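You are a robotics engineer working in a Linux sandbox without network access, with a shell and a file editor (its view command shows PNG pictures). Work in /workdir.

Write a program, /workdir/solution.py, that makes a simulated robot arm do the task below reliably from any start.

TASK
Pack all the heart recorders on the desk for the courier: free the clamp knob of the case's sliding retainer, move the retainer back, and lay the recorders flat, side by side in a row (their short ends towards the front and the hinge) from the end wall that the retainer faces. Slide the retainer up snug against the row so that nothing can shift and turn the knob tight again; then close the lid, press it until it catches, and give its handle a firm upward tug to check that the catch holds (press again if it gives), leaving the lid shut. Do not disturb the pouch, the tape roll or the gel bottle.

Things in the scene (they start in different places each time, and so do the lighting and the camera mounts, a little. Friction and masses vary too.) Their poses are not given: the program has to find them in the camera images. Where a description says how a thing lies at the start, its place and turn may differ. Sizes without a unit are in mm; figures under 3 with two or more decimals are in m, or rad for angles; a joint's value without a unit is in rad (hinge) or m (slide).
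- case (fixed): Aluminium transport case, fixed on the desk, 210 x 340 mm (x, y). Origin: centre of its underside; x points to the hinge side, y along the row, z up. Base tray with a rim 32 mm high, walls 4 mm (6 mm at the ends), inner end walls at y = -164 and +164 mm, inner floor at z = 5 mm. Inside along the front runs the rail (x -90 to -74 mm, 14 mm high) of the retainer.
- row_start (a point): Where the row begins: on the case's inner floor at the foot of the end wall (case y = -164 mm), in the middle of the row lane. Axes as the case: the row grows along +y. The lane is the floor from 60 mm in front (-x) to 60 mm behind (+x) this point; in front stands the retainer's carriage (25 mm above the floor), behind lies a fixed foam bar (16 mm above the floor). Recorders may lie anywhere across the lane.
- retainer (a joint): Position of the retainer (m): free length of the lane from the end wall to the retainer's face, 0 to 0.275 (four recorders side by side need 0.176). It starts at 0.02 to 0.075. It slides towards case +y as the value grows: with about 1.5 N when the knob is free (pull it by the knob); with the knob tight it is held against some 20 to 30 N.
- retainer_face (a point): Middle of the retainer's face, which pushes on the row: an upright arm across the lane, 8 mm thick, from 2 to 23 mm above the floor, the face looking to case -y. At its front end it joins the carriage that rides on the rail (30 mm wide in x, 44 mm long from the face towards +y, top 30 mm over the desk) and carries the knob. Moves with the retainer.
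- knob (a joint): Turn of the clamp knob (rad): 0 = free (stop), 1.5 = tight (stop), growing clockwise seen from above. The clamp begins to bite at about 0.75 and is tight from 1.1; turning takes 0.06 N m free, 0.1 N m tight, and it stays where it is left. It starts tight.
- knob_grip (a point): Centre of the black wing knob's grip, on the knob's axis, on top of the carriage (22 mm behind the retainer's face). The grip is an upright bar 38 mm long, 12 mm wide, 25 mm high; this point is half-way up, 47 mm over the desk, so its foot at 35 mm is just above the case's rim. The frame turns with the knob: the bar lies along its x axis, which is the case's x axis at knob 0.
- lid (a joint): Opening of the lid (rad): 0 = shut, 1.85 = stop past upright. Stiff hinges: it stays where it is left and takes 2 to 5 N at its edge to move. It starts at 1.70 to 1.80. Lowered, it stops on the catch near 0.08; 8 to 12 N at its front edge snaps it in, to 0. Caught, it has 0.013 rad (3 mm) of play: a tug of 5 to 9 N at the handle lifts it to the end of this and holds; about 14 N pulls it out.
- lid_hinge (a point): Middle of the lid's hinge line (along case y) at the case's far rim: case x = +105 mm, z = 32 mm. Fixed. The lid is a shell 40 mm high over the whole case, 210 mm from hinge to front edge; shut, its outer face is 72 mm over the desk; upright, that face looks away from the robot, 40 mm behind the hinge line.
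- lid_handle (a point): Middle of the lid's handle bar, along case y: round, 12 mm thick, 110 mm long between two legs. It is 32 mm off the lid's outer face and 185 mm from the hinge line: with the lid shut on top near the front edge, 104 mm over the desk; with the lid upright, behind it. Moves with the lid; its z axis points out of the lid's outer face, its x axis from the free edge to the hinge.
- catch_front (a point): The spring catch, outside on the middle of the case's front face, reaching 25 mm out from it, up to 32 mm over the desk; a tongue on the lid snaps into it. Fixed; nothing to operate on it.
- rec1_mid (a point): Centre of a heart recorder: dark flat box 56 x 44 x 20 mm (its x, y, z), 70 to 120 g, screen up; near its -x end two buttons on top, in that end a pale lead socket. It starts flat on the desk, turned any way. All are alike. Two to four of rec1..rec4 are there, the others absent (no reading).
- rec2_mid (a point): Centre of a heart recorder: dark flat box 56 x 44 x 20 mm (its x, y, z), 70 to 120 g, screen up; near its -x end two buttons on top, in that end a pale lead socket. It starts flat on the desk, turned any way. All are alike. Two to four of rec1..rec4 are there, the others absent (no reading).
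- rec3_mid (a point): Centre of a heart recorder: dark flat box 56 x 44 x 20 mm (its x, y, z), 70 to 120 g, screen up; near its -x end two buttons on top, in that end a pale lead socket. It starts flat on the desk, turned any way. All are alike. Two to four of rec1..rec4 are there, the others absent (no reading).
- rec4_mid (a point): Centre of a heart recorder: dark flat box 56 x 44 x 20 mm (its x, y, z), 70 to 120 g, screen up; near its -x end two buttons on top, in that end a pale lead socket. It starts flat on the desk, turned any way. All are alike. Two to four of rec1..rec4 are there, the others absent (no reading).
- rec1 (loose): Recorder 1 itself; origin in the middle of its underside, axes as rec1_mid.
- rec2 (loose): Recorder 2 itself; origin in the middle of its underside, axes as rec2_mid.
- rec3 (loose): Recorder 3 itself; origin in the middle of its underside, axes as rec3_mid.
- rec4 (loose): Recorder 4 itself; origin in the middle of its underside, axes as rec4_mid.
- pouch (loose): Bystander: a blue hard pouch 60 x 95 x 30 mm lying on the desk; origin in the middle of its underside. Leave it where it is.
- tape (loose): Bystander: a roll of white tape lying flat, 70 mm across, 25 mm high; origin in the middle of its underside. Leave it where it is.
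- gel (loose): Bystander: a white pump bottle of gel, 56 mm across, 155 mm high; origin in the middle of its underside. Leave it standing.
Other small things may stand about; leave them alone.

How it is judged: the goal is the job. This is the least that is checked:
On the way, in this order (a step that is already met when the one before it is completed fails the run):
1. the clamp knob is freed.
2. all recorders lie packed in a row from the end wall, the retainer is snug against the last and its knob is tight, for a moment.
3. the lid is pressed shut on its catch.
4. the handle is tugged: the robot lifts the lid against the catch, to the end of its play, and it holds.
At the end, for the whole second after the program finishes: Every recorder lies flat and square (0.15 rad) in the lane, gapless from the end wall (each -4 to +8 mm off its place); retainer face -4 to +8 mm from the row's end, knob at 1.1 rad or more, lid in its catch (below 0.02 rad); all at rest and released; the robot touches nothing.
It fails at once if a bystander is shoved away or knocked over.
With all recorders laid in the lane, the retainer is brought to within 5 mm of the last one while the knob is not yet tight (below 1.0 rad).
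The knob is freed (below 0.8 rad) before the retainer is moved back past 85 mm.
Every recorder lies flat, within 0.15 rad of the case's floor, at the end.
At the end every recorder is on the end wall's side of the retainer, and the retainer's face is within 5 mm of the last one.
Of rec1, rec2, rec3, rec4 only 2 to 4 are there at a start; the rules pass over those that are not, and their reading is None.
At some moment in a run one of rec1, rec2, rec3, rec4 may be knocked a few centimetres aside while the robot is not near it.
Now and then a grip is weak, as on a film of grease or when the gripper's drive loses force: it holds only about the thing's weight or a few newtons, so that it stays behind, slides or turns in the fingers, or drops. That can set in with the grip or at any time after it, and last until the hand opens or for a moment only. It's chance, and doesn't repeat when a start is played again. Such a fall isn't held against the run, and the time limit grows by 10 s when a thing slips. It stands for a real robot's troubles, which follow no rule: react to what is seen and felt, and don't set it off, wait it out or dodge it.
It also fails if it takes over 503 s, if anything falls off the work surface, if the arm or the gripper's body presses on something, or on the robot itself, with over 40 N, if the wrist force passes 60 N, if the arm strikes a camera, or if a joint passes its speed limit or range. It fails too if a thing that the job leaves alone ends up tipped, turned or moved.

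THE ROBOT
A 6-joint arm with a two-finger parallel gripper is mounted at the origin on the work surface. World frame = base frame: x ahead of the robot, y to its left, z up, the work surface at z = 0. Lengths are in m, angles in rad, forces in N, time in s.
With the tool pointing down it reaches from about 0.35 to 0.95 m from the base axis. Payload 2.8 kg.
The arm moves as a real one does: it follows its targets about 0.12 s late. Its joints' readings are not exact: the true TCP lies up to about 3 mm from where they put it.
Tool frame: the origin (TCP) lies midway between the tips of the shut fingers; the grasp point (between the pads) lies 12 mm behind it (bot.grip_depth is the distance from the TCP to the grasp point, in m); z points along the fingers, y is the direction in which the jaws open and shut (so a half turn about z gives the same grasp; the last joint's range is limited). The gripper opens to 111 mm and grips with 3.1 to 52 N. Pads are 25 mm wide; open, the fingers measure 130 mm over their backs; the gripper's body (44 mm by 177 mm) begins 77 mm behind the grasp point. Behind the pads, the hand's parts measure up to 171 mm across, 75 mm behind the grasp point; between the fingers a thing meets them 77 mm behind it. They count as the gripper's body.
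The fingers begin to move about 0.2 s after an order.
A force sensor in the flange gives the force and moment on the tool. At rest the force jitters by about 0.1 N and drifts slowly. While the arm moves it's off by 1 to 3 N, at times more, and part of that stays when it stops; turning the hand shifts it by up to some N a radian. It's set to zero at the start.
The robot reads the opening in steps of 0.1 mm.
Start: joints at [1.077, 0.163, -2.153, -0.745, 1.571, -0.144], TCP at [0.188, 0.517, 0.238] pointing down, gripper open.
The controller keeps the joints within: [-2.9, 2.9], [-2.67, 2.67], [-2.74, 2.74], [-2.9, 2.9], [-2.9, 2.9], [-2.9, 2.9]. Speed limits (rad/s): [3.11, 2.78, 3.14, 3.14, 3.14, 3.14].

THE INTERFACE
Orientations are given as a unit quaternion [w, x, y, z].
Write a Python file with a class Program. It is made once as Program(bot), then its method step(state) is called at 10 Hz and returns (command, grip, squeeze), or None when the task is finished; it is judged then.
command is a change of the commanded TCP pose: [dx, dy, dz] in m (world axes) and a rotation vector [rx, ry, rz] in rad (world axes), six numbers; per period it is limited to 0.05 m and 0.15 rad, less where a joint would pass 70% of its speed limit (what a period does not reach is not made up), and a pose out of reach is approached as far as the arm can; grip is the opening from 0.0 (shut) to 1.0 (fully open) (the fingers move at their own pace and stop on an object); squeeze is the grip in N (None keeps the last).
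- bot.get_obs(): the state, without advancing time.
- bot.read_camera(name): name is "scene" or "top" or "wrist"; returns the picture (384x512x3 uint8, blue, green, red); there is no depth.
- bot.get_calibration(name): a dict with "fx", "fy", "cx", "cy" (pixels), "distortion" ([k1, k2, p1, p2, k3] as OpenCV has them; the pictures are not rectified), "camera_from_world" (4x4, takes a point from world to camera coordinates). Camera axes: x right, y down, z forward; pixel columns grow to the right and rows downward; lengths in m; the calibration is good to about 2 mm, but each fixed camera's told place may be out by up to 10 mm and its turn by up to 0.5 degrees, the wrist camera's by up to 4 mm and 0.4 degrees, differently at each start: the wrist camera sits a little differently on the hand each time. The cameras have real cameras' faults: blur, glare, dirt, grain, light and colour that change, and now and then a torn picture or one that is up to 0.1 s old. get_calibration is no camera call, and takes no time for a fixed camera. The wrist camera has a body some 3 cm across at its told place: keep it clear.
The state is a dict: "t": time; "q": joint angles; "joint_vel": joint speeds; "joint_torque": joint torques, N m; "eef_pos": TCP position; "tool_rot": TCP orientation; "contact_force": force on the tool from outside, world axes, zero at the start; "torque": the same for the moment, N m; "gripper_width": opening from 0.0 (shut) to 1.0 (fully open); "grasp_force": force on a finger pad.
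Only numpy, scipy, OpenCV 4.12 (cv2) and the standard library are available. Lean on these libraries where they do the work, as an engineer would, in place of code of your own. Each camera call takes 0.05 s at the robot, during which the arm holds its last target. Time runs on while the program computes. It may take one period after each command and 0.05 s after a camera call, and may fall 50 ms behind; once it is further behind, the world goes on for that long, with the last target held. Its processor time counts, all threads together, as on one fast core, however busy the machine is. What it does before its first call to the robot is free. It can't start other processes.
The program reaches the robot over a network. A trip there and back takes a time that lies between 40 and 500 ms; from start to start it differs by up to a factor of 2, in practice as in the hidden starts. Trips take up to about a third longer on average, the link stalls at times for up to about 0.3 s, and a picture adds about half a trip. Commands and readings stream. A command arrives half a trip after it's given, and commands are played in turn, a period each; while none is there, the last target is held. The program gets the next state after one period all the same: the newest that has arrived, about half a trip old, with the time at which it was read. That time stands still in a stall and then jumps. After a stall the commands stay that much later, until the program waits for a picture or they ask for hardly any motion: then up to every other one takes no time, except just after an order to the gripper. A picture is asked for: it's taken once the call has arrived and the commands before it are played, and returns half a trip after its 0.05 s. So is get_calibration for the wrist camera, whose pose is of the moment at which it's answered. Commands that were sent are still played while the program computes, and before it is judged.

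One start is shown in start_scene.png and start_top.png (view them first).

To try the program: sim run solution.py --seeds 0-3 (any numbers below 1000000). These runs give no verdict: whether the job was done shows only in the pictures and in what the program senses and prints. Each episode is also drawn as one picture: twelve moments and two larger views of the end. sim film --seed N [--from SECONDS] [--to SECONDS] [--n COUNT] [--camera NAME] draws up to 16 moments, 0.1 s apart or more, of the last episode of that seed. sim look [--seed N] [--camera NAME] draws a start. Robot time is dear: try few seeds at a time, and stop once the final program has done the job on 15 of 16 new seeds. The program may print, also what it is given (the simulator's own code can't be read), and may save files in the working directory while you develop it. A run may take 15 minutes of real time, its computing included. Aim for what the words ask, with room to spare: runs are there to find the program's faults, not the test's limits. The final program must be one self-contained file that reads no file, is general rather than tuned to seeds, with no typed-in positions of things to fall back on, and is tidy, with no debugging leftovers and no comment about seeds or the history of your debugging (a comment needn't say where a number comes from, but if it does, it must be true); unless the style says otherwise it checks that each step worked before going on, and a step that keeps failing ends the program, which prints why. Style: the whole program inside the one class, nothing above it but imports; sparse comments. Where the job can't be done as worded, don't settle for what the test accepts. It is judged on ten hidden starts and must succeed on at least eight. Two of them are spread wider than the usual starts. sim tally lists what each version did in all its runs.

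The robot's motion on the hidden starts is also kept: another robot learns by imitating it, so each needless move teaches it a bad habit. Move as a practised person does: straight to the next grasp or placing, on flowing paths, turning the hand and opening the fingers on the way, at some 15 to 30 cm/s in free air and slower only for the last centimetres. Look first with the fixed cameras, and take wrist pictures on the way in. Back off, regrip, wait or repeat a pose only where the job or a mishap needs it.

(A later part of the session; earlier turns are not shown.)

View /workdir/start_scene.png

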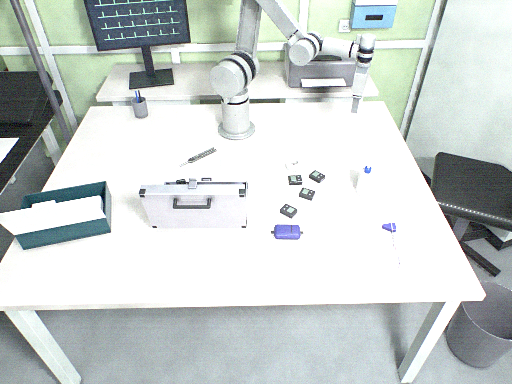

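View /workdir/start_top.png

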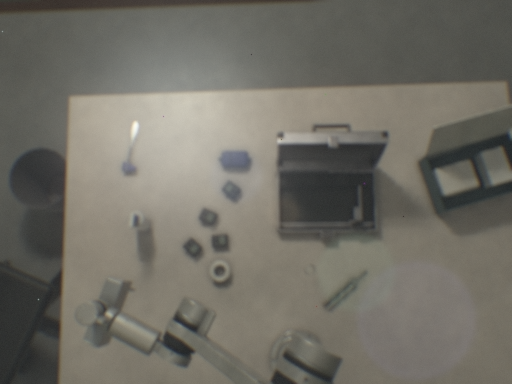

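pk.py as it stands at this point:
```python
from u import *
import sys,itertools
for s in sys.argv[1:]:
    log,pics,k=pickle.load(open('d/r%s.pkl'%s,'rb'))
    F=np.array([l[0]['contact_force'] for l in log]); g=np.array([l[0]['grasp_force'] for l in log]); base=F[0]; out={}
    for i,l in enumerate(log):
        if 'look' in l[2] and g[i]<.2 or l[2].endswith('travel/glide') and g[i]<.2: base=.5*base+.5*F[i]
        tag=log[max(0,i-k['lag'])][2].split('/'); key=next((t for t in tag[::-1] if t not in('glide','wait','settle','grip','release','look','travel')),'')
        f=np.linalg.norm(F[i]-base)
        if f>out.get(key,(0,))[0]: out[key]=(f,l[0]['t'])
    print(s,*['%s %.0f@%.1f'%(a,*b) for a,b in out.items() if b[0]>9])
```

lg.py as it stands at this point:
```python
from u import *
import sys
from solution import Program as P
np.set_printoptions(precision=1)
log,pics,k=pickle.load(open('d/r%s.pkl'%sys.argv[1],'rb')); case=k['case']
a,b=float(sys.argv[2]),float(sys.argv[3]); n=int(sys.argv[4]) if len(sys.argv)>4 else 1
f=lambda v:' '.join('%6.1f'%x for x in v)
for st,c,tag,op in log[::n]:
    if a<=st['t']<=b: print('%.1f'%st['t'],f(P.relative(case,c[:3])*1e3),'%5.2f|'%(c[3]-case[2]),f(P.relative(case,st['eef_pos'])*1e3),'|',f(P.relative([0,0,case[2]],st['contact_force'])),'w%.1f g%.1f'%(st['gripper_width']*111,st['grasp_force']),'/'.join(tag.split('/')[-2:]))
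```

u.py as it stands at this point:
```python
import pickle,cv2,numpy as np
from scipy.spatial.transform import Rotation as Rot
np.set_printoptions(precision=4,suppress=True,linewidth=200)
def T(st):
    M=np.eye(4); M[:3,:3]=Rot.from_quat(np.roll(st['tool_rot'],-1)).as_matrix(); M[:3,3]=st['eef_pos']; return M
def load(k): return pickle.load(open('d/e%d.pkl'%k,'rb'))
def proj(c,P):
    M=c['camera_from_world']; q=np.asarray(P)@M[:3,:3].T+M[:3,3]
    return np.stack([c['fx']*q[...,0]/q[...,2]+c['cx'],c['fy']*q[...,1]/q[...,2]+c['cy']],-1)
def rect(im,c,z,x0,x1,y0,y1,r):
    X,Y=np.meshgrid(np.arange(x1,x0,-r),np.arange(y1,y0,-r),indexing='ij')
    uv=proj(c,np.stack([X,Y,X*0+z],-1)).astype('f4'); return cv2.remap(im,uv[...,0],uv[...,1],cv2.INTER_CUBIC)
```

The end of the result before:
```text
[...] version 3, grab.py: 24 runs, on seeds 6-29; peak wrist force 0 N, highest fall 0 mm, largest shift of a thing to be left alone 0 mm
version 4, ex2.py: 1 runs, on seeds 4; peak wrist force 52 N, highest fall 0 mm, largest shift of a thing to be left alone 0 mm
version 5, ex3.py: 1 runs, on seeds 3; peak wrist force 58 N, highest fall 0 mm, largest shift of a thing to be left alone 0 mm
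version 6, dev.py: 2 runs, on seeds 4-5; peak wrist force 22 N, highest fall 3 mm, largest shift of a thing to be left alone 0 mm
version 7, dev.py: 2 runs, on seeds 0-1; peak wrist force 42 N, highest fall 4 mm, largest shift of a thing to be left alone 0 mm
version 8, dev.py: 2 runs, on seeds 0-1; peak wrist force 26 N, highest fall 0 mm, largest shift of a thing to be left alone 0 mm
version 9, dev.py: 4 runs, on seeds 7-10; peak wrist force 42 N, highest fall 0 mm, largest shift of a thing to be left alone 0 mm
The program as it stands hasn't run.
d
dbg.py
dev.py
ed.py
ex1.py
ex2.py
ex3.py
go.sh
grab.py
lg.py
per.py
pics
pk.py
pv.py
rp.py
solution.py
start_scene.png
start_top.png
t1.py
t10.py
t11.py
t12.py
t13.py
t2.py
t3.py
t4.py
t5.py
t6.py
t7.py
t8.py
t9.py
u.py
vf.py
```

```bash
cd /workdir && cat -n solution.py | sed -n 900,1200p
```

```bash
cd /workdir && python3 pk.py 0 1 7 8 9 10; python3 lg.py 10 27 30; python3 lg.py 0 35 38; python3 - <<'E'
from u import *
for s in (7,8,9,10):
    log,pics,k=pickle.load(open('d/r%s.pkl'%s,'rb'))
    t=[l[0]['t'] for l in log if 'press_lid' in l[2]]; print(s,t[0],t[-1],k['lag'])
E
```

```text
   900	    def refine_retainer(self, view):
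   901	        start = self.find_retainer(view, np.arange(0.008, 0.28, 0.001), 0.003)
   902	        found, agree = self.fit(view, self.retainer_edges(),
   903	                                lambda y, p: self.project(view, self.place(self.case, p + [0, y[0], 0])), [start], [0.005])
   904	        if agree > 0.55:
   905	            self.retainer = found[0]
   906	        return agree > 0.55
   907	
   908	    def find_lid(self, angles):
   909	        bar = self.outline(self.stripe((0, -0.045), (0, 0.045), -0.012, 0), 0.004)
   910	        for _ in range(self.TRIES):
   911	            view = yield from self.look()
   912	            scores = np.array([self.contrast(view, bar + np.r_[self.on_lid(a, 0.185, 0.072), 0, 0, 0], 0.003, self.case[None])[0]
   913	                               for a in angles])
   914	            if scores.max() > 0.35:
   915	                to_pixels = lambda a, p: self.project(view, self.place(self.case, p + self.on_lid(a[0], 0.185, 0.072)))
   916	                return self.fit(view, bar, to_pixels, [angles[scores.argmax()]], [0.1], (4, 3))[0][0]
   917	        return None
   918	
   919	    def desk_cells(self):
   920	        return self.grid(np.arange(0.16, 0.92, self.CELL), np.arange(-0.76, 0.76, self.CELL))
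   921	
   922	    @staticmethod
   923	    def spread(score):
   924	        """Let a score count nearby too, as the fixed cameras disagree by a centimetre or two."""
   925	        return cv2.dilate(score, cv2.getStructuringElement(cv2.MORPH_ELLIPSE, (13, 13)))
   926	
   927	    def blue_spots(self, view, cells, z):
   928	        blue = cv2.GaussianBlur(self.flatten(view, cells, z, "blue"), (0, 0), 1.5)
   929	        return cv2.morphologyEx(blue, cv2.MORPH_TOPHAT, cv2.getStructuringElement(cv2.MORPH_ELLIPSE, (13, 13)))
   930	
   931	    def ring_score(self, view, cells):
   932	        flat = np.log(self.flatten(view, cells, 0.025) + 10)
   933	        score = 0
   934	        for angle in np.arange(16) * np.pi / 8:
   935	            hole, ring, outside = (cv2.warpAffine(flat, np.c_[np.eye(2), r / self.CELL * np.array([np.cos(angle), np.sin(angle)])],
   936	                                                  flat.shape[::-1], borderMode=cv2.BORDER_REPLICATE) for r in (0.015, 0.027, 0.039))
   937	            score += np.tanh((ring - hole) / 0.06) + 0.5 * np.tanh((ring - outside) / 0.06) - 0.5 * np.tanh(np.abs(ring - flat))
   938	        return score
   939	
   940	    def find_bystanders(self, top, scene, wrist):
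   941	        cells = self.desk_cells()
   942	        best = lambda score: np.unravel_index(score.argmax(), score.shape)
   943	        yaws = np.arange(12) * np.pi / 12
   944	        above, aslant = (self.scan(self.flatten(view, cells, 0.025, "blue"), lambda p: self.in_box(p, [0.032, 0.048]),
   945	                                   0.064, yaws) for view in (top, scene))
   946	        index = best(above.max(0) + self.spread(aslant.max(0)))
   947	        self.pouch = np.r_[cells[index][:2], yaws[above[:, *index].argmax()]]
   948	        self.tape = cells[best(self.ring_score(top, cells) + self.spread(self.ring_score(scene, cells)))]
   949	        # The gel bottle is found by its blue collar, at the height where the views meet.
   950	        aslant, above, close = (self.blue_spots(view, cells, 0.118) for view in (scene, top, wrist))
   951	        away = np.linalg.norm(cells[..., :2] - self.pouch[:2], axis=-1) > 0.09
   952	        self.gel = cells[best(aslant * (self.spread(above) + self.spread(close)) * away)]
   953	
   954	    def scan_desk(self, top, scene):
   955	        """Dark, recorder-sized things that both fixed cameras see on the desk."""
   956	        cells = self.desk_cells()
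   957	        yaws = np.arange(12) * np.pi / 12
   958	        paint = lambda half: lambda p: 0.3 * self.in_box(p, [0.013, 0.013]) - self.in_box(p, half)
   959	        above = self.scan(self.flatten(top, cells, 0.018), paint([0.028, 0.022]), 0.04, yaws)
   960	        aslant = self.scan(self.flatten(scene, cells, 0.012), paint([0.031, 0.025]), 0.044, yaws)
   961	        first, second = above.max(0), self.spread(aslant.max(0))
   962	        score = np.maximum((first + second) / 2, np.minimum(first - 0.085, second + 0.25))
   963	        score[self.blue_spots(top, cells, 0.02) > 0.12] = 0
   964	        score[self.in_box(self.relative(self.case_from_top, cells) - [0.04, 0, 0], [0.17, 0.18])] = 0
   965	        score[np.abs(np.linalg.norm(cells, axis=-1) - 0.57) > 0.3] = 0
   966	        for known in [self.pouch, self.tape, self.gel, *self.phantoms]:
   967	            score[np.linalg.norm(cells[..., :2] - known[:2], axis=-1) < 0.025] = 0
   968	        return [self.Recorder([*cells[index][:2], yaws[above[:, *index].argmax()]], rough=True)
   969	                for index in self.peaks(score, cells, 0.835, 0.045)][:4]
   970	
   971	    def face_edges(self):
   972	        """The screen and the buttons, about the recorder's centre."""
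   973	        z = self.HALF[2]
   974	        return self.outline(self.patch(0.008, 0, 0.022, 0.026, z) + self.patch(-0.0135, 0.009, 0.0064, 0.0064, z)
   975	                            + self.patch(-0.0135, -0.009, 0.0064, 0.0064, z), 0.003)
   976	
   977	    def paint_face(self, points):
   978	        buttons = np.hypot(points[..., 0] + 0.0135, np.abs(points[..., 1]) - 0.009) < 0.0036
   979	        return self.in_box(points - [0.008, 0, 0], [0.011, 0.013]) | buttons
   980	
   981	    def face_slopes(self, yaw):
   982	        slopes = self.slopes(self.render(self.paint_face, yaw, 18, self.FINE))
   983	        slopes *= np.linalg.norm(slopes, axis=-1, keepdims=True)
   984	        return slopes / np.linalg.norm(slopes, axis=-1).sum()
   985	
   986	    def find_faces(self, view, centre, half, z, yaws, floor):
   987	        """Rough flat poses of recorder faces within half sizes of a flat pose."""
   988	        cells = self.place(centre, self.grid(*(np.arange(-h - 18 * self.FINE, h + 18 * self.FINE, self.FINE) for h in half)))
   989	        field = self.directions(self.sample(view.grey, self.project(view, cells + [0, 0, z])))
   990	        scores = np.array([cv2.matchTemplate(field, self.faces[yaw], cv2.TM_CCORR) for yaw in yaws])
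   991	        cells = cells[18:-18, 18:-18]
   992	        return [np.r_[cells[index][:2], centre[2] + self.FACE_TURN * yaws[scores[:, *index].argmax()]]
   993	                for index in self.peaks(scores.max(0), cells, floor, 0.03)]
   994	
   995	    def fit_face(self, view, start, sigma):
   996	        """A recorder's centre (x, y, z) and turn (yaw, pitch, roll), and how like its face the picture is there."""
   997	        to_pixels = lambda q, p: self.project(view, p @ Rotation.from_euler("ZYX", q[3:]).as_matrix().T + q[:3])
   998	        q, _ = self.fit(view, self.face_edges(), to_pixels, start, np.array(sigma), (3, 2, 2))
   999	        offsets = np.arange(-18, 19) * self.FINE
  1000	        face = self.sample(view.grey, to_pixels(q, self.grid(offsets, offsets) + [0, 0, self.HALF[2]]))
  1001	        return q, float((self.directions(face) * self.faces[0]).sum())
  1002	
  1003	    def find_recorders(self, view, centre, half):
  1004	        found = []
  1005	        for pose in self.find_faces(view, centre, half, 0.023, range(32), 0.62):
  1006	            z = self.support(pose) + self.HALF[2]
  1007	            level, level_likeness = self.fit_face(view, np.r_[pose[:2], z, pose[2], 0, 0], [0.004, 0.004, 1e-5, 0.2, 1e-4, 1e-4])
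  1008	            if level_likeness < 0.66:
  1009	                continue
  1010	            free, likeness = self.fit_face(view, level, [0.015, 0.015, 0.015, 0.2, 0.4, 0.4])
  1011	            if max(likeness, level_likeness) < 0.86:
  1012	                continue
  1013	            if free[2] - z > 0.014 or likeness > level_likeness + 0.04 or self.overlaps(level[[0, 1, 3]]):
  1014	                found.append(self.Recorder(free[[0, 1, 3]], lift=max(free[2] - z, 0), perched=True))
  1015	            else:
  1016	                found.append(self.Recorder(level[[0, 1, 3]]))
  1017	        return found
  1018	
  1019	    def overlaps(self, pose):
  1020	        """A recorder whose footprint reaches into the case's parts or a bystander must rest on them."""
  1021	        footprint = self.place(pose, self.grid(np.linspace(-0.023, 0.023, 12), np.linspace(-0.017, 0.017, 9)))
  1022	        solids = self.obstacles()
  1023	        return self.distance(footprint, solids[:9] + solids[-3:-1]) < 0
  1024	
  1025	    def find_held(self, view, grasp):
  1026	        """Where the recorder sits in the tool frame, and how far it extends along the tool's axes."""
  1027	        tool = self.measured_pose(self.state)
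  1028	        z = tool[2] - (grasp.pose[2] - self.support(grasp.pose) - grasp.target.lift) + self.HALF[2]
  1029	        view = SimpleNamespace(**{**vars(view), "grey": view.whole})
  1030	        yaws = (8, 24) if grasp.lengthwise else (0, 16)
  1031	        fits = []
  1032	        for pose in self.find_faces(view, tool[[0, 1, 3]], [0.03, 0.008], z + self.HALF[2], yaws, 0.3)[:1]:
  1033	            fits.append(self.fit_face(view, np.r_[pose[:2], z, pose[2], 0, 0], [0.004, 0.004, 1e-5, 0.02, 1e-4, 1e-4]))
  1034	            if fits[0][1] > 0.88 and np.linalg.norm(fits[0][0][:2] - tool[:2]) < 0.004:
  1035	                break
  1036	            # It has slid or swung in the fingers.
  1037	            for swing in (0, -0.4, 0.4):
  1038	                tilt, sigma = ([0, swing], [1e-3, 0.15]) if grasp.lengthwise else ([swing, 0], [0.15, 1e-3])
  1039	                fits.append(self.fit_face(view, np.r_[pose[:2], z, pose[2], tilt], [0.004, 0.004, 0.004, 0.02, *sigma]))
  1040	        q, likeness = max(fits, key=lambda fit: fit[1], default=(None, 0))
  1041	        if likeness < 0.7:
  1042	            extent = self.HALF[[1, 0, 2] if grasp.lengthwise else [0, 1, 2]] + [0.006, 0, 0.008]
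  1043	            return SimpleNamespace(centre=np.array([0, 0, self.TIP_HEIGHT - self.HALF[2]]), extent=extent)
  1044	        into_tool = view.tool[:3, :3].T
  1045	        turn = into_tool @ Rotation.from_euler("ZYX", q[3:]).as_matrix()
  1046	        return SimpleNamespace(centre=into_tool @ (q[:3] - view.tool[:3, 3]), extent=np.abs(turn) @ self.HALF)
  1047	
  1048	    def update_row(self, view, held, slot):
  1049	        """Look again at the end of the row, past the recorder in the hand."""
  1050	        self.blank(view, held.centre + held.extent * np.array(np.meshgrid(*[(-1, 1)] * 3)).reshape(3, -1).T)
  1051	        self.note(self.find_recorders(view, self.at(self.LANE, slot - 0.04, 0, 0)[[0, 1, 3]], [0.045, 0.075]))
```

```text
0 take_knob 13@56.1 turn_knob 21@60.7 slide 19@59.0 pull_retainer 12@13.8 lay 15@36.4 clamp_row 20@61.5 shut_lid 20@75.7 swing_lid 16@68.7 feel_down 28@71.6 tug_handle 19@75.4
1 take_knob 13@61.9 turn_knob 23@67.0 slide 22@66.8 swing_lid 15@76.5 feel_down 10@79.5 tug_handle 18@83.7
7 take_knob 9@65.9 turn_knob 25@68.4 slide 25@68.2 swing_lid 17@77.2 feel_down 32@80.2 tug_handle 19@84.3
8 take_knob 12@56.4 turn_knob 19@60.1 slide 20@57.9 swing_lid 17@67.9 feel_down 32@71.0 tug_handle 17@75.1
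9 turn_knob 24@56.0 slide 24@54.6 pull_retainer 9@13.9 clamp_row 24@56.9 shut_lid 19@71.8 swing_lid 25@64.2 feel_down 39@67.4 tug_handle 35@67.6
10 take_knob 15@63.4 turn_knob 25@65.9 slide 25@65.8 lay 21@28.5 shut_lid 10@84.5 swing_lid 16@75.7 feel_down 34@79.6 tug_handle 17@84.2
27.0   -7.4 -134.9   43.1 -1.57|   -6.8 -102.9   64.4 |    4.7    0.1   -1.2 w55.9 g14.0 lay/glide
27.1   -7.5 -137.7   33.2 -1.57|   -6.9 -102.9   64.4 |    4.8    0.1   -1.4 w55.9 g14.0 lay/glide
27.2   -7.5 -137.9   25.6 -1.57|   -6.9 -102.9   64.4 |    4.8   -0.1   -1.4 w55.9 g14.0 lay/glide
27.3   -7.5 -137.9   19.9 -1.57|   -6.9 -102.9   64.4 |    4.5    0.3   -1.3 w55.9 g14.0 lay/glide
27.4   -7.5 -137.9   15.6 -1.57|   -6.8 -104.2   64.3 |    4.2    0.1   -1.6 w55.9 g14.0 lay/glide
27.5   -7.5 -137.9   13.6 -1.57|   -6.9 -105.7   63.7 |    4.4    0.8   -0.9 w55.9 g14.0 lay/glide
27.6   -7.5 -137.9   11.9 -1.57|   -7.0 -108.3   62.4 |    4.6    0.0   -0.4 w55.9 g14.0 lay/glide
27.7   -7.5 -137.9   11.9 -1.57|   -7.3 -123.5   54.0 |    4.5   -0.6   -0.0 w55.9 g14.0 release/wait
27.8   -7.5 -137.9   11.9 -1.57|   -8.2 -132.8   43.7 |    4.2   -0.6   -0.8 w55.9 g14.0 release/wait
27.9   -7.5 -137.9   11.9 -1.57|   -8.3 -133.9   41.8 |    4.5   -0.8   -1.0 w55.9 g14.0 release/wait
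27.9   -7.5 -137.9   11.9 -1.57|   -9.0 -136.5   32.3 |    5.1    0.3   -1.6 w55.9 g14.0 release/wait
27.9   -7.5 -137.9   14.7 -1.57|   -9.0 -136.5   32.3 |    5.1    0.3   -1.6 w55.9 g14.0 travel/glide
28.2   -7.5 -137.9   22.3 -1.57|   -8.2 -137.6   17.7 |    3.9   -0.1   -0.1 w55.9 g14.0 travel/glide
28.3   -7.5 -137.9   35.2 -1.57|   -7.8 -138.0   16.0 |    4.6   -0.1   -0.2 w55.9 g14.0 travel/glide
28.4   -7.5 -136.6   47.2 -1.57|   -7.5 -138.2   14.4 |   -2.7    6.2   17.2 w55.9 g14.0 travel/glide
28.5   -8.0 -128.4   57.8 -1.55|   -7.0 -138.8   14.2 |   -5.1    5.2   19.1 w55.9 g14.0 travel/glide
28.6   -8.8 -114.4   66.3 -1.52|   -6.9 -138.9   14.2 |   -2.3    3.9   14.0 w55.9 g14.0 travel/glide
28.7   -9.9  -95.4   73.8 -1.48|   -7.0 -138.7   13.8 |    4.2    0.8   -0.2 w64.4 g0.0 travel/glide
28.8  -11.3  -72.3   80.2 -1.43|   -7.1 -138.5   13.3 |    4.2    0.5    0.2 w68.4 g0.0 travel/glide
28.9  -12.7  -48.6   85.1 -1.38|   -7.2 -138.5   13.2 |    4.1    0.2   -0.1 w68.7 g0.0 travel/glide
29.0  -14.0  -24.8   89.3 -1.33|   -7.2 -138.5   13.2 |    4.2    0.3    0.1 w69.0 g0.0 travel/glide
29.1  -15.4   -0.9   93.3 -1.28|   -8.0 -137.7   14.2 |    4.6   -0.3   -2.2 w69.0 g0.0 travel/glide
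29.1  -16.8   22.9   97.4 -1.23|   -7.4 -138.3   21.0 |    4.2    0.3   -1.2 w69.0 g0.0 travel/glide
29.3  -18.2   46.8  101.4 -1.18|   -5.0 -140.5   41.0 |    3.1   -0.1   -0.2 w69.0 g0.0 travel/glide
29.4  -19.6   70.6  105.5 -1.13|   -5.7 -138.5   54.5 |    3.8   -0.6    0.0 w69.0 g0.0 travel/glide
29.5  -21.0   94.5  109.5 -1.08|   -6.7 -130.0   63.7 |    4.8   -0.9   -0.5 w69.0 g0.0 travel/glide
29.6  -22.4  118.3  113.6 -1.03|   -7.6 -114.5   71.6 |    4.6   -0.9   -0.0 w69.0 g0.0 travel/glide
29.7  -23.7  142.2  117.7 -0.98|  -10.4  -79.9   80.8 |    4.8   -0.8   -0.7 w69.0 g0.0 travel/glide
29.8  -24.8  166.1  121.5 -0.92|  -12.2  -53.6   85.7 |    3.6   -0.5    0.6 w69.0 g0.0 travel/glide
29.9  -24.6  190.0  124.3 -0.87|  -13.3  -29.7   90.0 |    4.3    0.2   -0.1 w69.0 g0.0 travel/glide
35.0   -5.0  -59.3   62.9 -1.58|   -4.4  -27.3   76.7 |    1.3  -16.6   -1.9 w55.9 g14.0 lay/glide
35.8   -5.1  -65.3   60.2 -1.58|   -4.8  -56.1   64.8 |    0.4  -16.8   -1.4 w55.9 g14.0 lay/glide
35.8   -5.1  -75.9   55.5 -1.58|   -4.8  -56.2   64.8 |   -0.3  -17.0   -1.2 w55.9 g14.0 lay/glide
35.9   -5.2  -87.1   47.5 -1.58|   -4.8  -56.3   64.9 |   -0.4  -17.0   -1.0 w55.9 g14.0 lay/glide
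36.1   -5.2  -92.3   37.9 -1.58|   -4.6  -56.3   64.9 |    0.0  -16.7   -0.8 w55.9 g14.0 lay/glide
36.2   -5.2  -93.4   29.8 -1.58|   -4.4  -57.7   64.6 |    0.3  -15.9   -1.0 w55.9 g14.0 lay/glide
36.3   -5.2  -93.4   23.5 -1.58|   -4.3  -62.8   62.5 |   -0.5  -16.0   -1.6 w55.9 g14.0 lay/glide
36.4   -5.2  -93.4   18.6 -1.58|   -4.4  -70.9   58.9 |   -0.9  -17.0   -1.1 w55.9 g14.0 lay/glide
36.5   -5.2  -93.4   15.0 -1.58|   -4.5  -80.7   53.4 |    0.1  -16.6   -1.0 w55.9 g14.0 lay/glide
36.6   -5.2  -93.4   13.4 -1.58|   -5.3  -90.7   41.8 |    0.3  -16.7   -0.6 w55.9 g14.0 lay/glide
36.6   -5.2  -93.4   11.8 -1.58|   -6.6  -92.0   35.3 |   -0.6  -16.9   -2.2 w55.9 g14.0 lay/glide
36.8   -5.2  -93.4   11.8 -1.58|   -5.5  -93.1   30.0 |    0.1  -16.9   -0.8 w55.9 g14.0 release/wait
36.8   -5.2  -93.4   11.8 -1.58|   -5.2  -93.2   25.1 |    1.0  -16.7   -0.4 w55.9 g14.0 release/wait
36.9   -5.2  -93.4   11.8 -1.58|   -5.5  -93.1   20.4 |    0.7  -16.0   -1.4 w55.9 g14.0 release/wait
37.0   -5.2  -93.4   11.8 -1.58|   -5.5  -93.0   16.5 |    0.8  -16.3   -1.6 w55.9 g14.0 release/wait
37.2   -5.2  -93.4   14.6 -1.58|   -5.4  -93.2   13.6 |    0.4  -16.8   -0.5 w55.9 g14.0 travel/glide
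37.2   -5.2  -93.4   22.3 -1.58|   -5.1  -93.3   13.0 |    0.6  -17.4   -0.4 w55.9 g14.0 travel/glide
37.4   -5.2  -93.4   35.3 -1.58|   -5.1  -93.3   12.6 |    0.5  -17.3    0.7 w56.5 g0.0 travel/glide
37.5   -5.6  -92.1   47.3 -1.57|   -5.0  -93.4   12.7 |    0.7  -17.5    0.8 w64.4 g0.0 travel/glide
37.6   -7.8  -84.0   57.7 -1.56|   -5.0  -93.3   12.7 |    0.7  -17.3    0.6 w68.4 g0.0 travel/glide
37.7  -11.6  -70.2   66.1 -1.55|   -5.0  -93.4   12.7 |    0.7  -17.4    0.6 w69.0 g0.0 travel/glide
37.7  -16.9  -50.9   73.4 -1.52|   -5.0  -93.4   12.9 |    0.5  -17.6   -0.0 w69.0 g0.0 travel/glide
37.9  -23.4  -27.3   79.5 -1.49|   -4.6  -93.6   20.8 |   -0.5  -16.9   -1.1 w69.0 g0.0 travel/glide
37.9  -30.1   -3.0   84.1 -1.46|   -2.7  -94.8   30.8 |    0.2  -16.5   -0.2 w69.0 g0.0 travel/glide
38.0  -36.8   21.5   88.0 -1.43|   -1.6  -95.5   41.3 |    0.3  -16.2    0.1 w69.0 g0.0 travel/glide
7 77.0417 79.6417 7
8 67.6917 70.5083 7
9 64.05 66.9417 6
10 75.2417 78.7583 9
```

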